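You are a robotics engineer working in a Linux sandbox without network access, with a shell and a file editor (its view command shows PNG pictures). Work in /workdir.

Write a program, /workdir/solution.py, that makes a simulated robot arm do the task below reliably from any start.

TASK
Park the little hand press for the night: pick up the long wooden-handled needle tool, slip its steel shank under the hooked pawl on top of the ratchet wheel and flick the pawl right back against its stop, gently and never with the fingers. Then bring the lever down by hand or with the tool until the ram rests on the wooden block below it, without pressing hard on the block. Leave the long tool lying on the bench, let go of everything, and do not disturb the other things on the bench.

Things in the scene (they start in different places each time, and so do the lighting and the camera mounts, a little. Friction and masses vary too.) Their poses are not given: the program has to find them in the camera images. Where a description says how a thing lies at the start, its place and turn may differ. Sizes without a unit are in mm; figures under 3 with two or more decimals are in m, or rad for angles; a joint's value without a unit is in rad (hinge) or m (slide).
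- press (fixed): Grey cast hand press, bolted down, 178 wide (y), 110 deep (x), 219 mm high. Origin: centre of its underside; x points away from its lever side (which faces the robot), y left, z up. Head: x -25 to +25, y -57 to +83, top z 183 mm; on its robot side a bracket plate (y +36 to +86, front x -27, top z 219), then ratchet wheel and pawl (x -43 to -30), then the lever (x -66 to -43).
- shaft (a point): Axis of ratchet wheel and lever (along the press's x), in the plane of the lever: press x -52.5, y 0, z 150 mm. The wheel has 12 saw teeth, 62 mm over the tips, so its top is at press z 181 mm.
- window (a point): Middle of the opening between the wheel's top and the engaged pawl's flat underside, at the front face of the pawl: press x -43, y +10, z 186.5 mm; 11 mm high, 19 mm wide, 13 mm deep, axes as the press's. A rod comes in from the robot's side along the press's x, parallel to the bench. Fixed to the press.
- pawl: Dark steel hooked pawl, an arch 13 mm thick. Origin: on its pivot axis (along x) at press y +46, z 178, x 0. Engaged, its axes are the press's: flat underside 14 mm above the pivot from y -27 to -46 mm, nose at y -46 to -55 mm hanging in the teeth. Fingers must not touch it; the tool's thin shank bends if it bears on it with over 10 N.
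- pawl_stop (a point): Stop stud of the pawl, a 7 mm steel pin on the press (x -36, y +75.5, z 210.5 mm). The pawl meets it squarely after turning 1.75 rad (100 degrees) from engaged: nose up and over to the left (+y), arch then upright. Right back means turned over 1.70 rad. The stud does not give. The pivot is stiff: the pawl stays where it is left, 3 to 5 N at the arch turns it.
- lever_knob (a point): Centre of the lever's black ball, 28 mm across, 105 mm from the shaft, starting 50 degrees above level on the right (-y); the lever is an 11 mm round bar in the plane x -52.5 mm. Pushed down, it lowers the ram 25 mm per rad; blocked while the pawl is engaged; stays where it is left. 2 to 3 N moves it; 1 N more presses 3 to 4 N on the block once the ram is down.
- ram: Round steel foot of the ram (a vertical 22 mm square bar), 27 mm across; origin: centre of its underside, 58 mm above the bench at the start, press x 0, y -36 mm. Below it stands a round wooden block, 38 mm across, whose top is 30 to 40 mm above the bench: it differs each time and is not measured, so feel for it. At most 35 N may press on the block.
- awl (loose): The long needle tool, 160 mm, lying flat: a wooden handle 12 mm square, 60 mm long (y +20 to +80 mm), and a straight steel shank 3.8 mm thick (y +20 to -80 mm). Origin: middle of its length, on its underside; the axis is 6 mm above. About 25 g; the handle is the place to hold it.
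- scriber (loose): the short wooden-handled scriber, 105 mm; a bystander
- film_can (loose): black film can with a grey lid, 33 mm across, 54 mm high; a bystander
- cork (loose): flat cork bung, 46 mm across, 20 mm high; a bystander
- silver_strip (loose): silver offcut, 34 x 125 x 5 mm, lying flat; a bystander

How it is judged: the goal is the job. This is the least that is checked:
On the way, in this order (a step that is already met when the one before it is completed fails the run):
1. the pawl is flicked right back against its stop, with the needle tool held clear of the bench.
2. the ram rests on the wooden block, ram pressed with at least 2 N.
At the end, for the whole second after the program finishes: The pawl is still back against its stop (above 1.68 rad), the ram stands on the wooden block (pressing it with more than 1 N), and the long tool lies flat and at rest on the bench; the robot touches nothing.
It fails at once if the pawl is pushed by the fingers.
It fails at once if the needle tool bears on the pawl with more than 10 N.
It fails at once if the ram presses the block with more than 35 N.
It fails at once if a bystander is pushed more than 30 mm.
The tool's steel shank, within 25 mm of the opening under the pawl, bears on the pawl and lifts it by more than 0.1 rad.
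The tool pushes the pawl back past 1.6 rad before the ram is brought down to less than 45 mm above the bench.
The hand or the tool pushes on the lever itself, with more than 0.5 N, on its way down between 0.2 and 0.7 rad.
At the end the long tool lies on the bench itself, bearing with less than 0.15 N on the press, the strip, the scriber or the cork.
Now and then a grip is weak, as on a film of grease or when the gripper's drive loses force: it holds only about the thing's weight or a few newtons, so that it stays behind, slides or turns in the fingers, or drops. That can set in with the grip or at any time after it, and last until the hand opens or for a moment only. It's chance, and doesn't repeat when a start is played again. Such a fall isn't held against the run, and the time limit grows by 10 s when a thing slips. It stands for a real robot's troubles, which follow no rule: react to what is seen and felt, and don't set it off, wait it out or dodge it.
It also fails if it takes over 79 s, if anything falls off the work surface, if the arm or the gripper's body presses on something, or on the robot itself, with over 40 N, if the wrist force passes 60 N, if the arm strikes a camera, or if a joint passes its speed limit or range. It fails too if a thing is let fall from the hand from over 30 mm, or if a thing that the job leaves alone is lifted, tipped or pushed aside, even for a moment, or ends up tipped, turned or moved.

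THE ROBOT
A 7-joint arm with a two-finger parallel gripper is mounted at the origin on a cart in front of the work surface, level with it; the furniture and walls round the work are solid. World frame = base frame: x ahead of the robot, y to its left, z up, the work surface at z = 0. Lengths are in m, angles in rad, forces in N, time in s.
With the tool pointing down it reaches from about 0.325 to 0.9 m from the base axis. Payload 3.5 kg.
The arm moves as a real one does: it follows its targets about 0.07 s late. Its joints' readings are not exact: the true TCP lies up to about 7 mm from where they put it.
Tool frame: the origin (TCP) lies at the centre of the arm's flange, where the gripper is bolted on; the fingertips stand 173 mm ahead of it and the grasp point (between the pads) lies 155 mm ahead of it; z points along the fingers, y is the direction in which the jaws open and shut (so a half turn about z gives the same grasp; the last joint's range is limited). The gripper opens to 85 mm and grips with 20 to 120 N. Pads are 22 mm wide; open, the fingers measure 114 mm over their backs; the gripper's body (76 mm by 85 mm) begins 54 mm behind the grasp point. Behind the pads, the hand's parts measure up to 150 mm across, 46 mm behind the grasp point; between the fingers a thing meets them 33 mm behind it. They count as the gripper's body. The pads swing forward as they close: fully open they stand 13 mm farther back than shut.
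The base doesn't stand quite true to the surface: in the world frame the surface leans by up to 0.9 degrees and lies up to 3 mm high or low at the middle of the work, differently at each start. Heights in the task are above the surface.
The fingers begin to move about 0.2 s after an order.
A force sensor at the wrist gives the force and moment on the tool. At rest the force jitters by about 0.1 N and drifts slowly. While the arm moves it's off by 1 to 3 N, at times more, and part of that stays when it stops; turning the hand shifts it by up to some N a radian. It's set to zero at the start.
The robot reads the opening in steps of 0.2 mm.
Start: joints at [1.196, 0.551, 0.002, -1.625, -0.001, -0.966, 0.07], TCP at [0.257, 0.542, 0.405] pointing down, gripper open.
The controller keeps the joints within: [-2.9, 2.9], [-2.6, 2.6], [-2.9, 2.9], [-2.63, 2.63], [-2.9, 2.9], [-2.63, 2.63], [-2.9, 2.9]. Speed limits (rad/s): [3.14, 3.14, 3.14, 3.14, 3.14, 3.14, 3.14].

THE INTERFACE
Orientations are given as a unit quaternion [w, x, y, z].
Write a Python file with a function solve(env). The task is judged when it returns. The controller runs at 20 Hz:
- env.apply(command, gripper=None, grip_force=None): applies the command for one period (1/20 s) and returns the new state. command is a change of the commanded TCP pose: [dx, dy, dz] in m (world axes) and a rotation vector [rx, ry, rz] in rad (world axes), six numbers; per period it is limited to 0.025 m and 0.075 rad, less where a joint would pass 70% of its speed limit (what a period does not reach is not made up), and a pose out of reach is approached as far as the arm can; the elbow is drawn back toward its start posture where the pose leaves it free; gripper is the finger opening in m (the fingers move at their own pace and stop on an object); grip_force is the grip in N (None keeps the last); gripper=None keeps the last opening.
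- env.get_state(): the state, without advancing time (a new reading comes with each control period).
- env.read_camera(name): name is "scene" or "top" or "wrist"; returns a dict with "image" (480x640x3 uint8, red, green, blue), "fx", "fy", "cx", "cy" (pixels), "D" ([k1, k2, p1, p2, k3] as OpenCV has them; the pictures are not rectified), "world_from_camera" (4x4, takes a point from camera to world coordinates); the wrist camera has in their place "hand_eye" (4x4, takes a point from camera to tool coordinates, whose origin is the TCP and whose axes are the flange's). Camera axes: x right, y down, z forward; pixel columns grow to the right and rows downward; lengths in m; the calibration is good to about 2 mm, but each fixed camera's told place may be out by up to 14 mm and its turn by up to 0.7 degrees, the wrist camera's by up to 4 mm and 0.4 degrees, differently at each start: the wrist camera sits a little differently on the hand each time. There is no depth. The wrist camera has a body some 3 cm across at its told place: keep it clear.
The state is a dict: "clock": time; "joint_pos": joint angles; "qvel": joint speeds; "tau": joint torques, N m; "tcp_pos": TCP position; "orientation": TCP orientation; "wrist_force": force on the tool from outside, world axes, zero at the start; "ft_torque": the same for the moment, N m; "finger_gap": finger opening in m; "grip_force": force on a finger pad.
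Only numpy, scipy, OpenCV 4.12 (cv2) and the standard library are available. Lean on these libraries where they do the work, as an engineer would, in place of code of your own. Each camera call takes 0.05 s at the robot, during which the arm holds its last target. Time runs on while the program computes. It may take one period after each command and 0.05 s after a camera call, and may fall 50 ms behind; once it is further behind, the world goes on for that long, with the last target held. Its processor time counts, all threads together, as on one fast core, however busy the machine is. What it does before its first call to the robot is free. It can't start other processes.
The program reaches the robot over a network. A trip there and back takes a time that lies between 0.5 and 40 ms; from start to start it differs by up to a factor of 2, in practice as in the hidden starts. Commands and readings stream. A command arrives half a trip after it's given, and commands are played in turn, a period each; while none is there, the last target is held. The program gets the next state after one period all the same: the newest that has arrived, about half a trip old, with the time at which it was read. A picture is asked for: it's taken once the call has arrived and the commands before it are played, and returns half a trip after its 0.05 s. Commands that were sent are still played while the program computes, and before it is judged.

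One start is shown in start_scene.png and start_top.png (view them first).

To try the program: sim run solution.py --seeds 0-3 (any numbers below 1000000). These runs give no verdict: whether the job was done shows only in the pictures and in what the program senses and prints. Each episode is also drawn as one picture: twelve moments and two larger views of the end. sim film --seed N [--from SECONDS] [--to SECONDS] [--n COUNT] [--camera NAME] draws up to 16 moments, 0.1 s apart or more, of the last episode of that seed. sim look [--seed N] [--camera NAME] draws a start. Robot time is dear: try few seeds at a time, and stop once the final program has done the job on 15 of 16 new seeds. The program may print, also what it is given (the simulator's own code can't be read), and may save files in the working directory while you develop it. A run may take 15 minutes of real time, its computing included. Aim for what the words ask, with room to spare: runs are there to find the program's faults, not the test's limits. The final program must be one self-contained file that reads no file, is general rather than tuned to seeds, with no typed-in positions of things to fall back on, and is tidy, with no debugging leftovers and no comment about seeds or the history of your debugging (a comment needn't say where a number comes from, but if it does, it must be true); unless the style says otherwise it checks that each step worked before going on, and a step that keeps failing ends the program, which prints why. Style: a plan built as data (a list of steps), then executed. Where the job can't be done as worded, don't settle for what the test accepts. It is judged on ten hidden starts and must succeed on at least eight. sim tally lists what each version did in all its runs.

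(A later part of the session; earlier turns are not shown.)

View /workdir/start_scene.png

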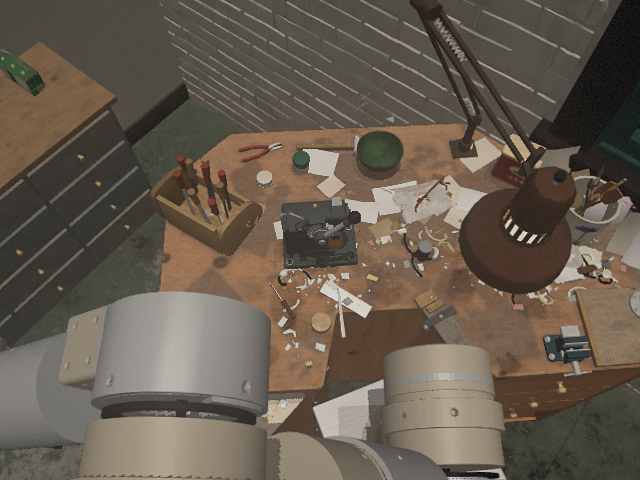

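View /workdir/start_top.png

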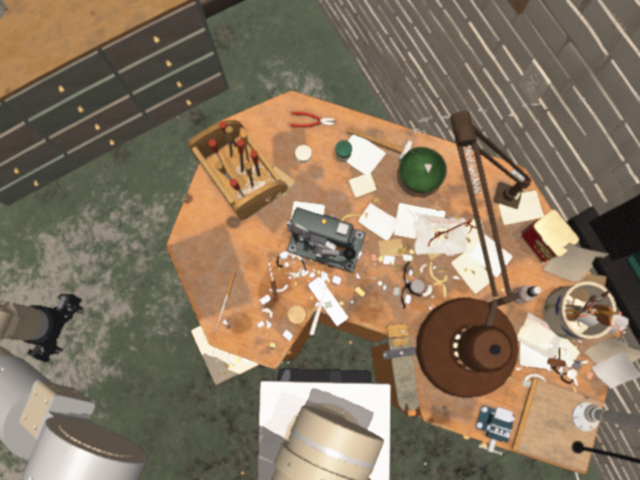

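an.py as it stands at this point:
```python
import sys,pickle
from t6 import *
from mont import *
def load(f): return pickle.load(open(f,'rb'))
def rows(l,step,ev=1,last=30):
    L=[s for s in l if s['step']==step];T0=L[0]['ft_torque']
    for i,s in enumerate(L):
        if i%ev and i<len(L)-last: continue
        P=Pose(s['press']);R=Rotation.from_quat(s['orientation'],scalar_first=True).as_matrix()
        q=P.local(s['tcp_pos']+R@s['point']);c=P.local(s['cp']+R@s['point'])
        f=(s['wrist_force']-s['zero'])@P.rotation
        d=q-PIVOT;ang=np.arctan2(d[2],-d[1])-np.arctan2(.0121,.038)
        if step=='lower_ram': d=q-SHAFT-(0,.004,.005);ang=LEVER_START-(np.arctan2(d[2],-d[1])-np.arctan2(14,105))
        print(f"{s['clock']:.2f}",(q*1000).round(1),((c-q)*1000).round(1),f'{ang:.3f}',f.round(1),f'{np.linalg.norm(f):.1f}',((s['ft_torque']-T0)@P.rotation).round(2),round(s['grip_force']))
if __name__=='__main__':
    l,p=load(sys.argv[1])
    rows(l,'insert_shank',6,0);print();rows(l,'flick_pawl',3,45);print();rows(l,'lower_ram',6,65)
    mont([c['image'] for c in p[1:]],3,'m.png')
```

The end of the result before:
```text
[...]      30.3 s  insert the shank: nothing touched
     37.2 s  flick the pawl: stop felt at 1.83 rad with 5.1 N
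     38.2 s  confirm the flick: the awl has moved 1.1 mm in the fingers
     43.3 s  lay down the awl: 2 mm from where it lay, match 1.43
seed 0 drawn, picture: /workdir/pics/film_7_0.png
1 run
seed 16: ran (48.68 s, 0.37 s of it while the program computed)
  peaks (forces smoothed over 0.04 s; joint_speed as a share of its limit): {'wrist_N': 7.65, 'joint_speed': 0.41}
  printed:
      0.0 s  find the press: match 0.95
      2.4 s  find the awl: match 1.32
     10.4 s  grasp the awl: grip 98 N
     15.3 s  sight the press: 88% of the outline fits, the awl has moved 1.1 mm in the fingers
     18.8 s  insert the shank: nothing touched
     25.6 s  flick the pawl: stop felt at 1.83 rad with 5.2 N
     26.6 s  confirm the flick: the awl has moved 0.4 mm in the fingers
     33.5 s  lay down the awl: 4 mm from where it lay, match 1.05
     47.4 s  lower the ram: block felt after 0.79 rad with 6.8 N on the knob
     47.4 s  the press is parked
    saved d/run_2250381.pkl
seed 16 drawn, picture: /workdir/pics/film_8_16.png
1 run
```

```bash
cd /workdir; sim film --seed 0 --from 45 --to 51.2 --n 6 --camera top; sim film --seed 0 --from 13.2 --to 14.7 --n 12 --camera wrist
```

View /workdir/pics/film_7_0.png

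```text
picture: /workdir/pics/part_0_0.png
picture: /workdir/pics/part_1_0.png
```

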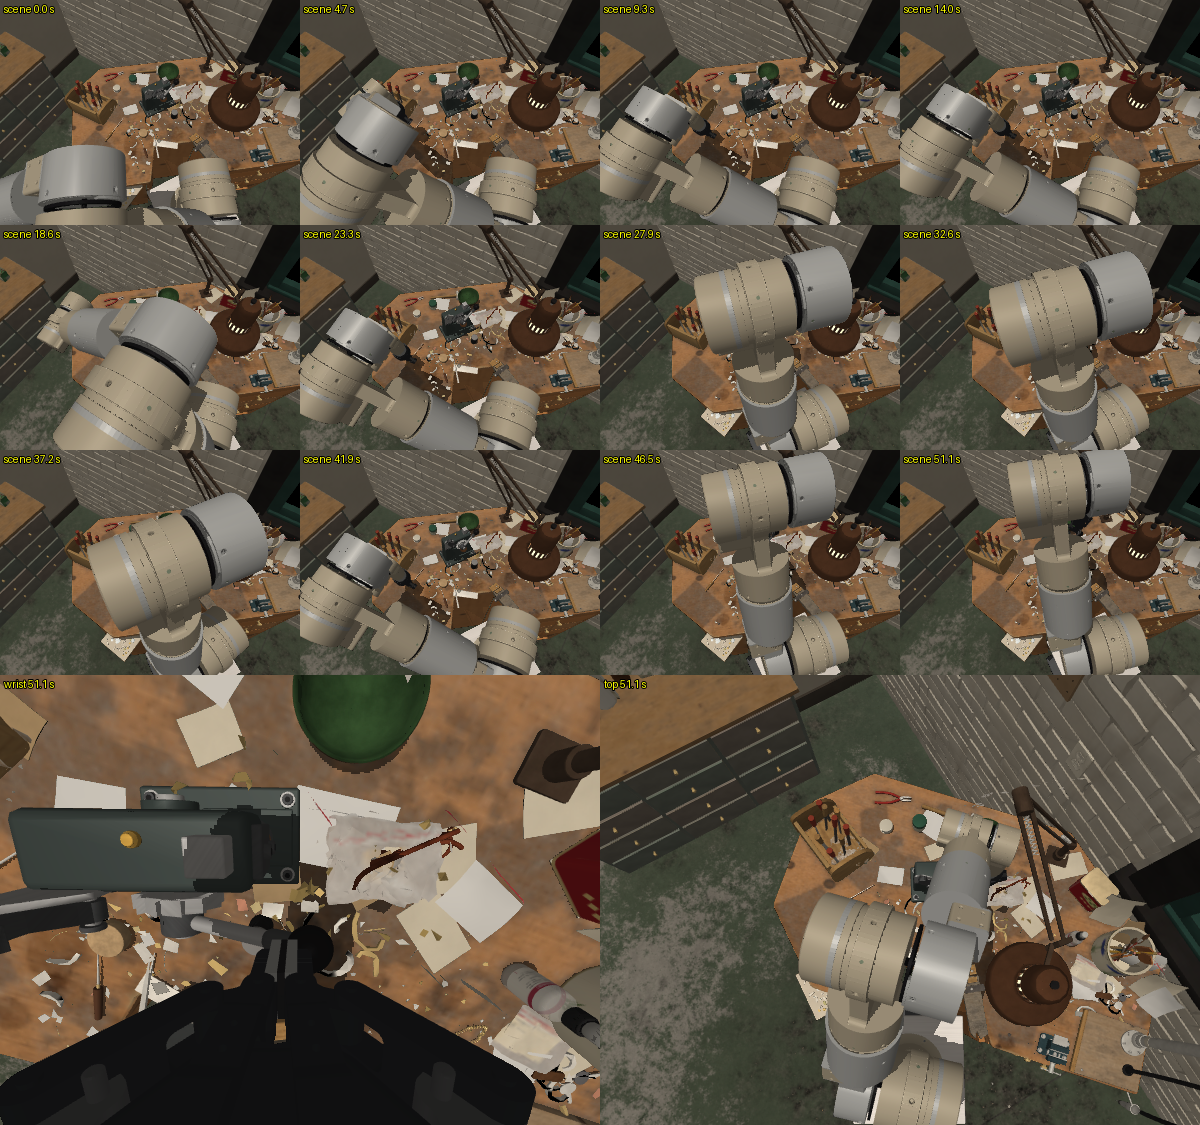

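View /workdir/pics/part_1_0.png

```bash
cd /workdir; python3 -c "
from an import *
l,p=load('d/run_2250381.pkl');rows(l,'flick_pawl',8,40);rows(l,'lower_ram',8,45)"
```

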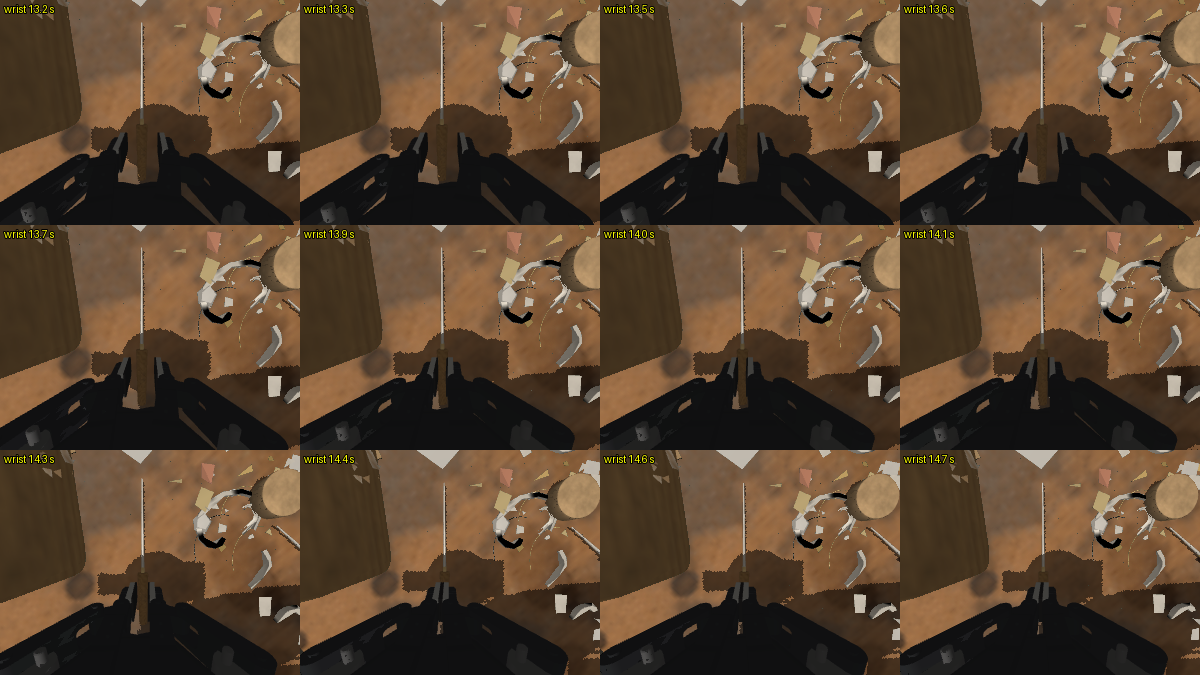

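```text
18.89 [-33.5   7.3 185.3] [-0.3 -0.2  0.9] -0.122 [ 0.  -0.  -0.1] 0.1 [0. 0. 0.] 98
19.29 [-33.9   8.1 187.6] [-0.  -0.3  1.1] -0.060 [ 0.   0.  -0.2] 0.2 [-0.01  0.01  0.  ] 98
19.69 [-33.8   8.7 190.1] [-0.  -0.2  1. ] 0.006 [ 0.2 -0.  -0.1] 0.2 [-0.01  0.    0.  ] 98
20.09 [-34.1   9.6 192.3] [ 0.1 -0.2  1.1] 0.066 [ 0.7 -0.2 -2.4] 2.5 [-0.08  0.26 -0.03] 98
20.49 [-34.1  11.9 197.2] [0.2 0.3 1.6] 0.205 [ 0.3 -0.9 -3.1] 3.3 [-0.18  0.48 -0.11] 98
20.89 [-34.   16.1 203.1] [0.1 0.5 1.5] 0.389 [-0.3 -1.6 -3.2] 3.6 [-0.29  0.55 -0.19] 98
21.29 [-33.9  21.2 208.1] [0.  0.7 1.3] 0.572 [-0.7 -1.8 -2.9] 3.5 [-0.37  0.55 -0.25] 98
21.69 [-33.8  27.1 212.1] [-0.   0.8  1.1] 0.757 [-0.4 -1.8 -2.5] 3.1 [-0.43  0.49 -0.3 ] 98
22.09 [-33.6  33.6 215.1] [-0.2  0.9  0.8] 0.940 [-0.7 -2.3 -2.8] 3.7 [-0.49  0.53 -0.36] 98
22.49 [-33.1  40.6 217. ] [-0.5  0.9  0.5] 1.124 [ 0.2 -2.8 -2.3] 3.6 [-0.56  0.24 -0.4 ] 98
22.89 [-33.9  47.4 217. ] [0.  1.1 0.4] 1.299 [ 0.9 -3.  -1.1] 3.3 [-0.6   0.03 -0.43] 98
23.29 [-34.   54.6 216.4] [0.2 1.  0.1] 1.482 [ 0.4 -3.7 -0.9] 3.8 [-0.66  0.1  -0.47] 98
23.69 [-33.9  61.5 214. ] [0.  0.5 0.2] 1.670 [ 0.2 -3.7 -0.5] 3.8 [-0.69  0.1  -0.48] 98
23.74 [-33.9  62.2 213.7] [-0.   0.3  0.3] 1.689 [-0.  -3.3 -0.5] 3.3 [-0.68  0.1  -0.48] 98
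23.79 [-33.8  62.7 213.5] [-0.   0.2  0.3] 1.704 [-0.1 -3.2 -0.5] 3.3 [-0.67  0.1  -0.49] 98
23.84 [-33.8  63.2 213.3] [-0.   0.1  0.4] 1.715 [ 0.1 -3.3 -0.3] 3.3 [-0.67  0.09 -0.48] 98
23.89 [-33.8  63.5 213.2] [-0.   0.   0.4] 1.724 [ 0.1 -3.3 -0.3] 3.3 [-0.67  0.08 -0.47] 98
23.94 [-33.8  63.7 213. ] [-0.   0.1  0.4] 1.731 [-0.  -3.2 -0.4] 3.2 [-0.67  0.09 -0.48] 98
23.99 [-33.8  64.  212.9] [-0.   0.1  0.4] 1.738 [-0.3 -3.3 -0.3] 3.3 [-0.66  0.1  -0.48] 98
24.04 [-33.8  64.2 212.8] [-0.   0.1  0.4] 1.745 [-0.2 -3.4 -0.3] 3.5 [-0.66  0.09 -0.48] 98
24.09 [-33.8  64.5 212.7] [-0.   0.1  0.4] 1.753 [-0.2 -3.2 -0.4] 3.3 [-0.67  0.1  -0.48] 98
24.14 [-33.8  64.8 212.5] [-0.   0.1  0.3] 1.761 [-0.3 -3.3 -0.2] 3.3 [-0.68  0.09 -0.48] 98
24.19 [-33.8  65.1 212.4] [-0.   0.1  0.3] 1.769 [-0.2 -3.4 -0.2] 3.4 [-0.67  0.08 -0.48] 98
24.24 [-33.8  65.4 212.2] [-0.1  0.1  0.3] 1.778 [-0.1 -3.3  0.1] 3.3 [-0.67  0.08 -0.48] 98
24.29 [-33.8  65.7 212.1] [-0.1  0.1  0.3] 1.786 [-0.1 -3.4 -0. ] 3.4 [-0.66  0.08 -0.48] 98
24.34 [-33.8  65.9 211.9] [-0.1  0.1  0.3] 1.794 [-0.1 -3.5  0.1] 3.5 [-0.67  0.08 -0.49] 98
24.39 [-33.8  66.1 211.8] [-0.1  0.1  0.3] 1.800 [-0.1 -3.7  0. ] 3.7 [-0.75  0.06 -0.54] 98
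24.44 [-33.8  66.3 211.6] [-0.1  0.1  0.3] 1.806 [-0.3 -4.   0.2] 4.0 [-0.81  0.04 -0.59] 99
24.49 [-33.8  66.5 211.5] [-0.1  0.2  0.3] 1.812 [-0.4 -4.4  0.2] 4.4 [-0.87  0.02 -0.64] 99
24.54 [-33.8  66.7 211.3] [-0.1  0.   0.4] 1.818 [-0.4 -4.6  0.3] 4.6 [-0.94 -0.01 -0.7 ] 99
24.59 [-33.8  66.8 211.2] [-0.1 -0.1  0.5] 1.823 [-0.4 -4.8  0.6] 4.9 [-0.98 -0.03 -0.72] 99
24.64 [-33.8  66.9 211.2] [-0.1 -0.1  0.5] 1.825 [-0.3 -4.9  0.7] 5.0 [-1.01 -0.02 -0.74] 99
24.69 [-33.7  67.  211.1] [-0.1 -0.1  0.5] 1.827 [-0.4 -5.1  0.6] 5.1 [-1.03 -0.03 -0.77] 99
24.74 [-33.7  67.  211.1] [-0.1 -0.1  0.5] 1.828 [-0.3 -5.2  0.8] 5.3 [-1.05 -0.03 -0.77] 99
24.79 [-33.7  67.1 211.1] [-0.1 -0.1  0.5] 1.830 [-0.4 -5.3  0.8] 5.4 [-1.07 -0.03 -0.79] 99
24.84 [-33.7  67.1 211.1] [-0.1 -0.   0.5] 1.831 [-0.4 -5.4  0.8] 5.4 [-1.08 -0.05 -0.8 ] 99
24.89 [-33.7  67.2 211. ] [-0.1 -0.   0.5] 1.832 [-0.4 -5.3  0.8] 5.3 [-1.09 -0.04 -0.81] 99
24.94 [-33.7  67.2 211. ] [-0.1 -0.   0.5] 1.834 [-0.3 -5.6  0.8] 5.7 [-1.11 -0.05 -0.82] 99
24.99 [-33.7  67.2 210.9] [-0.1 -0.1  0.5] 1.835 [-0.3 -5.5  0.9] 5.6 [-1.12 -0.06 -0.83] 99
25.04 [-33.7  67.3 210.9] [-0.1 -0.1  0.5] 1.836 [-0.4 -5.6  0.8] 5.6 [-1.13 -0.04 -0.84] 99
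25.09 [-33.7  67.3 210.9] [-0.1 -1.   1. ] 1.836 [-0.4 -5.5  1. ] 5.6 [-1.13 -0.05 -0.84] 99
25.14 [-33.8  67.2 210.9] [-0.  -3.1  2. ] 1.835 [-0.1 -4.7  0.9] 4.8 [-1.02 -0.08 -0.78] 99
25.19 [-33.8  66.5 211.3] [-0.1 -4.5  2.8] 1.814 [ 0.8 -2.6  0.1] 2.7 [-0.64 -0.19 -0.48] 98
25.24 [-34.1  64.9 212.1] [-0.  -4.7  2.8] 1.769 [-0.5 -0.1 -0.2] 0.5 [-0.09  0.04 -0.06] 98
25.29 [-33.8  62.8 213.6] [-0.2 -3.4  1.9] 1.703 [-0.4  0.2 -0.1] 0.4 [-0.03  0.02 -0.  ] 98
25.34 [-33.2  60.9 214.9] [-1.7 -1.8  0.8] 1.647 [-0.1 -0.3  0.2] 0.4 [-0.05 -0.   -0.01] 98
25.39 [-33.4  60.1 215.5] [-4.5 -1.1  0.4] 1.622 [ 0.1 -0.2  0. ] 0.3 [-0.03 -0.02 -0.01] 98
25.44 [-35.2  59.7 215.5] [-7.  -1.   0.4] 1.612 [1.1 0.4 0.3] 1.2 [-0.02 -0.1  -0.01] 98
25.49 [-39.7  59.3 214.9] [-7.3 -0.7  0.6] 1.608 [ 0.1 -0.  -0.5] 0.5 [ 0.   -0.02  0.  ] 98
25.54 [-45.2  58.9 214.7] [-6.  -0.5  0.8] 1.601 [ 0.1 -0.2 -0.7] 0.7 [-0.01 -0.    0.  ] 98
25.59 [-50.3  58.8 214.7] [-3.6 -0.3  0.7] 1.598 [-0.5  0.   0. ] 0.5 [-0.    0.04  0.  ] 98
25.64 [-54.   58.8 214.9] [-0.5 -0.2  0.5] 1.596 [-1.2 -0.1  0.2] 1.3 [-0.02  0.08 -0.  ] 98
33.62 [171.5 195.8  79.9] [-0.8 -0.1 -0. ] 3.774 [0.4 0.2 0. ] 0.4 [0. 0. 0.] 0
34.02 [170.9 194.3 137.5] [-0.   0.  20.4] 4.055 [ 0.1 -0.4 -1.3] 1.4 [-0.02  0.01  0.  ] 0
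34.42 [171.1 192.7 262.2] [-0.9 -1.5 10.9] -1.620 [0.9 0.5 1.3] 1.7 [ 0.01  0.02 -0.01] 0
34.83 [156.4 177.7 290. ] [-5.1 -5.  -0.4] -1.476 [-0.1  1.2  0.2] 1.2 [-0.02  0.02  0.01] 0
35.23 [126.9 145.4 290.3] [-8.  -6.5 -1.3] -1.373 [-0.   0.4  0.4] 0.6 [-0.06  0.07  0.01] 0
35.62 [ 86.9 102.9 290.2] [-8.8 -6.8 -2.1] -1.197 [-0.5 -1.1  0.7] 1.4 [-0.08  0.15  0.01] 0
36.02 [ 42.9  56.2 289.7] [-7.6 -6.5 -2.5] -0.935 [-0.4 -0.9  0.3] 1.0 [-0.07  0.22  0.01] 0
36.42 [  1.2  11.9 288.9] [-5.7 -6.  -2.6] -0.625 [-0.8 -1.  -0.7] 1.4 [-0.04  0.23  0.  ] 0
36.83 [-31.6 -23.1 288.1] [-3.9 -4.9 -2.5] -0.365 [-2.  -0.7 -0.3] 2.1 [ 0.    0.25 -0.02] 0
37.23 [-50.4 -43.3 287.6] [-0.9 -1.6 -2.6] -0.223 [-2.4 -0.3  0.4] 2.4 [ 0.02  0.26 -0.03] 0
37.62 [-53.4 -45.3 254.4] [-0.  -0.3 -1.8] -0.106 [-2.  -0.5 -0.4] 2.1 [ 0.    0.23 -0.03] 0
38.02 [-51.9 -45.6 252.4] [-0.2  0.1 -3. ] -0.094 [ 0.2 -0.2  0.1] 0.3 [ 0.01  0.23 -0.03] 0
38.42 [-52.8 -46.7 247.8] [ 0.2 -0.3  0.1] -0.066 [-0.2  0.3 -0. ] 0.3 [ 0.02  0.25 -0.03] 0
38.83 [-52.8 -48.4 246.8] [ 0.2 -0.4  0.1] -0.047 [ 0.   0.3 -0.1] 0.3 [ 0.03  0.24 -0.03] 0
39.23 [-52.8 -50.1 245.8] [ 0.2 -0.4  0.1] -0.028 [-0.3  0.4 -0.1] 0.5 [ 0.02  0.25 -0.03] 0
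39.62 [-52.8 -51.8 244.7] [ 0.2 -0.4  0.1] -0.009 [-0.1  0.4 -0.1] 0.4 [ 0.03  0.24 -0.03] 0
40.02 [-52.8 -53.2 243.7] [ 0.2 -0.6  0. ] 0.007 [-0.1  1.8  1.5] 2.4 [ 0.35  0.27 -0.02] 1
40.42 [-52.8 -55.  242.5] [ 0.2 -0.5  0.1] 0.028 [-0.3  2.5  2. ] 3.2 [ 0.51  0.27 -0.02] 2
40.83 [-52.9 -56.8 241.3] [ 0.2 -0.4  0.1] 0.048 [-0.1  2.9  1.6] 3.3 [ 0.57  0.25 -0.02] 1
41.23 [-52.9 -58.5 240.2] [ 0.2 -0.4  0.1] 0.067 [-0.1  3.2  1.3] 3.4 [ 0.63  0.27 -0.02] 1
41.62 [-52.9 -60.2 238.9] [ 0.2 -0.6 -0.1] 0.087 [-0.3  3.4  0.9] 3.6 [ 0.67  0.28 -0.02] 1
42.02 [-52.9 -65.2 235.1] [ 0.3 -1.9 -1.6] 0.147 [-0.6  3.6  1.4] 3.9 [ 0.74  0.37 -0.02] 1
42.42 [-52.9 -75.6 224.9] [ 0.2 -1.5 -1.5] 0.284 [-0.8  3.5  1.2] 3.8 [ 0.7   0.39 -0.02] 1
42.83 [-53.  -84.1 213.7] [ 0.3 -1.3 -1.7] 0.417 [-1.6  2.9  1.5] 3.6 [ 0.59  0.52 -0.02] 1
43.23 [-53.  -91.1 201.5] [ 0.3 -1.  -1.9] 0.550 [-1.6  2.6  2.4] 3.9 [ 0.5   0.64 -0.04] 1
43.62 [-53.  -95.2 191.7] [ 0.3 -0.2 -0.3] 0.651 [-2.2  1.7  2.6] 3.8 [ 0.37  0.7  -0.02] 1
44.02 [-52.9 -96.  189.5] [ 0.3 -0.2 -0.1] 0.673 [-2.9  1.2  2.7] 4.1 [ 0.22  0.86 -0.03] 1
44.42 [-52.8 -96.6 187.5] [ 0.2 -0.2 -0.1] 0.692 [-3.   1.   2.7] 4.2 [ 0.21  0.83 -0.03] 1
44.83 [-52.8 -97.3 185.6] [ 0.2 -0.2 -0.1] 0.712 [-2.9  1.2  2.7] 4.1 [ 0.2   0.82 -0.03] 1
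45.17 [-52.8 -97.8 183.9] [ 0.2 -0.2 -0.1] 0.728 [-2.8  1.3  2.8] 4.2 [ 0.2   0.82 -0.03] 1
45.23 [-52.8 -97.8 183.7] [ 0.2 -0.2 -0.1] 0.731 [-2.9  1.1  2.7] 4.2 [ 0.21  0.81 -0.03] 1
45.27 [-52.8 -97.9 183.4] [ 0.2 -0.2 -0.1] 0.733 [-2.9  1.1  2.7] 4.1 [ 0.2   0.82 -0.03] 1
45.33 [-52.8 -98.  183.2] [ 0.2 -0.2 -0.1] 0.736 [-2.8  1.   2.8] 4.1 [ 0.2   0.82 -0.02] 1
45.38 [-52.8 -98.  182.9] [ 0.2 -0.2 -0.1] 0.738 [-2.8  1.1  2.8] 4.1 [ 0.2   0.82 -0.03] 1
45.42 [-52.8 -98.1 182.7] [ 0.2 -0.2 -0.1] 0.740 [-2.8  1.1  2.8] 4.1 [ 0.2   0.82 -0.02] 1
45.48 [-52.8 -98.2 182.5] [ 0.2 -0.2 -0.1] 0.743 [-2.9  1.1  2.9] 4.2 [ 0.19  0.82 -0.03] 1
45.52 [-52.8 -98.2 182.2] [ 0.2 -0.2 -0.1] 0.745 [-3.1  1.   2.9] 4.4 [ 0.2   0.83 -0.03] 1
45.58 [-52.8 -98.3 182. ] [ 0.2 -0.2 -0.1] 0.747 [-2.9  1.1  3. ] 4.4 [ 0.2   0.82 -0.03] 1
45.62 [-52.8 -98.3 181.7] [ 0.2 -0.2 -0.1] 0.750 [-3.   1.2  2.8] 4.3 [ 0.19  0.82 -0.03] 1
45.67 [-52.8 -98.4 181.5] [ 0.2 -0.2 -0.1] 0.752 [-2.8  1.2  2.7] 4.1 [ 0.2   0.83 -0.02] 1
45.73 [-52.8 -98.5 181.2] [ 0.2 -0.2 -0.1] 0.755 [-2.6  1.2  2.8] 4.0 [ 0.2   0.82 -0.03] 1
45.77 [-52.8 -98.5 181. ] [ 0.2 -0.2 -0.1] 0.757 [-2.8  1.3  3. ] 4.3 [ 0.21  0.82 -0.03] 1
45.83 [-52.8 -98.6 180.7] [ 0.2 -0.2 -0.1] 0.759 [-2.7  1.2  2.9] 4.2 [ 0.2   0.83 -0.03] 1
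45.88 [-52.8 -98.7 180.5] [ 0.2 -0.2 -0.1] 0.762 [-2.9  1.1  2.9] 4.2 [ 0.2   0.83 -0.03] 1
45.92 [-52.9 -98.7 180.3] [ 0.2 -0.2 -0.1] 0.764 [-3.1  1.1  2.8] 4.3 [ 0.21  0.83 -0.03] 1
45.98 [-52.8 -98.8 180. ] [ 0.2 -0.2 -0.1] 0.767 [-3.   1.   2.9] 4.3 [ 0.2   0.84 -0.03] 1
46.02 [-52.8 -98.8 179.8] [ 0.2 -0.2 -0.1] 0.769 [-3.   1.1  2.8] 4.3 [ 0.2   0.84 -0.04] 1
46.08 [-52.9 -98.9 179.5] [ 0.2 -0.2 -0.1] 0.771 [-3.   1.2  2.7] 4.2 [ 0.2   0.83 -0.03] 1
46.12 [-52.9 -99.  179.3] [ 0.2 -0.2 -0.1] 0.774 [-3.   1.1  3. ] 4.4 [ 0.2   0.84 -0.03] 1
46.17 [-52.9 -99.  179. ] [ 0.2 -0.2 -0.1] 0.776 [-3.2  1.1  2.8] 4.4 [ 0.2   0.84 -0.03] 1
46.23 [-52.9 -99.1 178.8] [ 0.2 -0.2 -0.1] 0.778 [-3.   1.2  3. ] 4.4 [ 0.2   0.85 -0.03] 1
46.27 [-52.9 -99.1 178.5] [ 0.2 -0.2 -0.1] 0.781 [-3.1  1.1  3. ] 4.5 [ 0.19  0.85 -0.03] 1
46.33 [-52.9 -99.2 178.3] [ 0.2 -0.2 -0.1] 0.783 [-3.2  1.3  2.8] 4.4 [ 0.2   0.86 -0.04] 1
46.38 [-52.9 -99.2 178. ] [ 0.2 -0.2 -0.1] 0.786 [-3.3  1.2  2.9] 4.5 [ 0.19  0.86 -0.03] 1
46.42 [-52.9 -99.3 177.8] [ 0.2 -0.2 -0.1] 0.788 [-3.1  1.1  3. ] 4.4 [ 0.19  0.85 -0.03] 1
46.48 [-52.9 -99.4 177.6] [ 0.2 -0.2 -0.1] 0.790 [-3.1  1.2  3. ] 4.5 [ 0.2   0.84 -0.02] 1
46.52 [-52.9 -99.4 177.3] [ 0.2 -0.2 -0.1] 0.793 [-3.2  1.3  3.7] 5.1 [ 0.22  0.87 -0.03] 2
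46.58 [-52.9 -99.5 177.2] [ 0.2 -0.1  0. ] 0.794 [-3.4  1.7  5.4] 6.6 [ 0.3   0.92 -0.04] 3
46.62 [-52.9 -99.5 177.1] [ 0.2 -0.1  0. ] 0.795 [-3.6  1.8  6.5] 7.7 [ 0.34  0.95 -0.03] 3
46.67 [-52.9 -99.5 177.1] [ 0.2 -0.1  0.5] 0.795 [-3.6  2.   6.6] 7.7 [ 0.35  0.96 -0.03] 3
46.73 [-52.9 -99.5 177.1] [ 0.2 -0.1  0.9] 0.795 [-3.7  2.   6.7] 7.9 [ 0.38  0.96 -0.02] 3
46.77 [-52.9 -99.5 177.1] [ 0.2 -0.1  1.2] 0.795 [-3.5  2.2  6.1] 7.3 [ 0.39  0.96 -0.03] 3
46.83 [-52.9 -99.5 177.3] [ 0.2 -0.2  1.5] 0.793 [-3.   1.8  4.2] 5.4 [ 0.33  0.83 -0.03] 2
46.88 [-52.9 -99.4 177.5] [ 0.2 -0.2  1.6] 0.791 [-2.   1.2  1.8] 2.9 [ 0.19  0.59 -0.03] 1
46.92 [-52.1 -99.7 177.9] [-0.2 -0.1  1.2] 0.788 [0.2 0.2 0.3] 0.4 [ 0.    0.23 -0.03] 0
46.98 [-51.9 -99.8 178.4] [-0.4 -0.1  2.1] 0.784 [0.3 0.5 0.2] 0.6 [ 0.02  0.23 -0.03] 0
47.02 [-52.4 -99.6 178.9] [-0.2 -0.2  5.1] 0.778 [ 0.3  0.5 -0.2] 0.6 [ 0.01  0.23 -0.02] 0
47.08 [-53.2 -99.3 180.9] [ 0.1 -0.4  8.3] 0.760 [-0.1  0.4 -0.9] 1.0 [ 0.02  0.25 -0.02] 0
47.12 [-53.4 -99.2 185.2] [ 0.2 -0.4 10. ] 0.721 [ 0.3 -0.3 -0.9] 1.0 [ 0.02  0.25 -0.02] 0
47.17 [-53.  -99.4 191.4] [-0.1 -0.4  9.9] 0.667 [ 0.4  0.4 -0.2] 0.6 [ 0.03  0.23 -0.03] 0
47.23 [-52.5 -99.9 198.5] [-0.2 -0.1  8.4] 0.609 [-0.3  0.3  0. ] 0.4 [ 0.01  0.25 -0.03] 0
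47.27 [ -52.1 -100.3  205.2] [-0.2  0.1  6. ] 0.556 [-0.1  0.3 -0. ] 0.3 [ 0.01  0.24 -0.03] 0
47.33 [ -51.8 -100.5  210.8] [-0.2  0.1  3. ] 0.515 [ 0.1 -0.   0.7] 0.8 [ 0.02  0.24 -0.03] 0
47.38 [ -51.6 -100.6  214.6] [-0.2  0.1 -0.5] 0.487 [0.2 0.4 1.1] 1.1 [ 0.02  0.25 -0.03] 0
```

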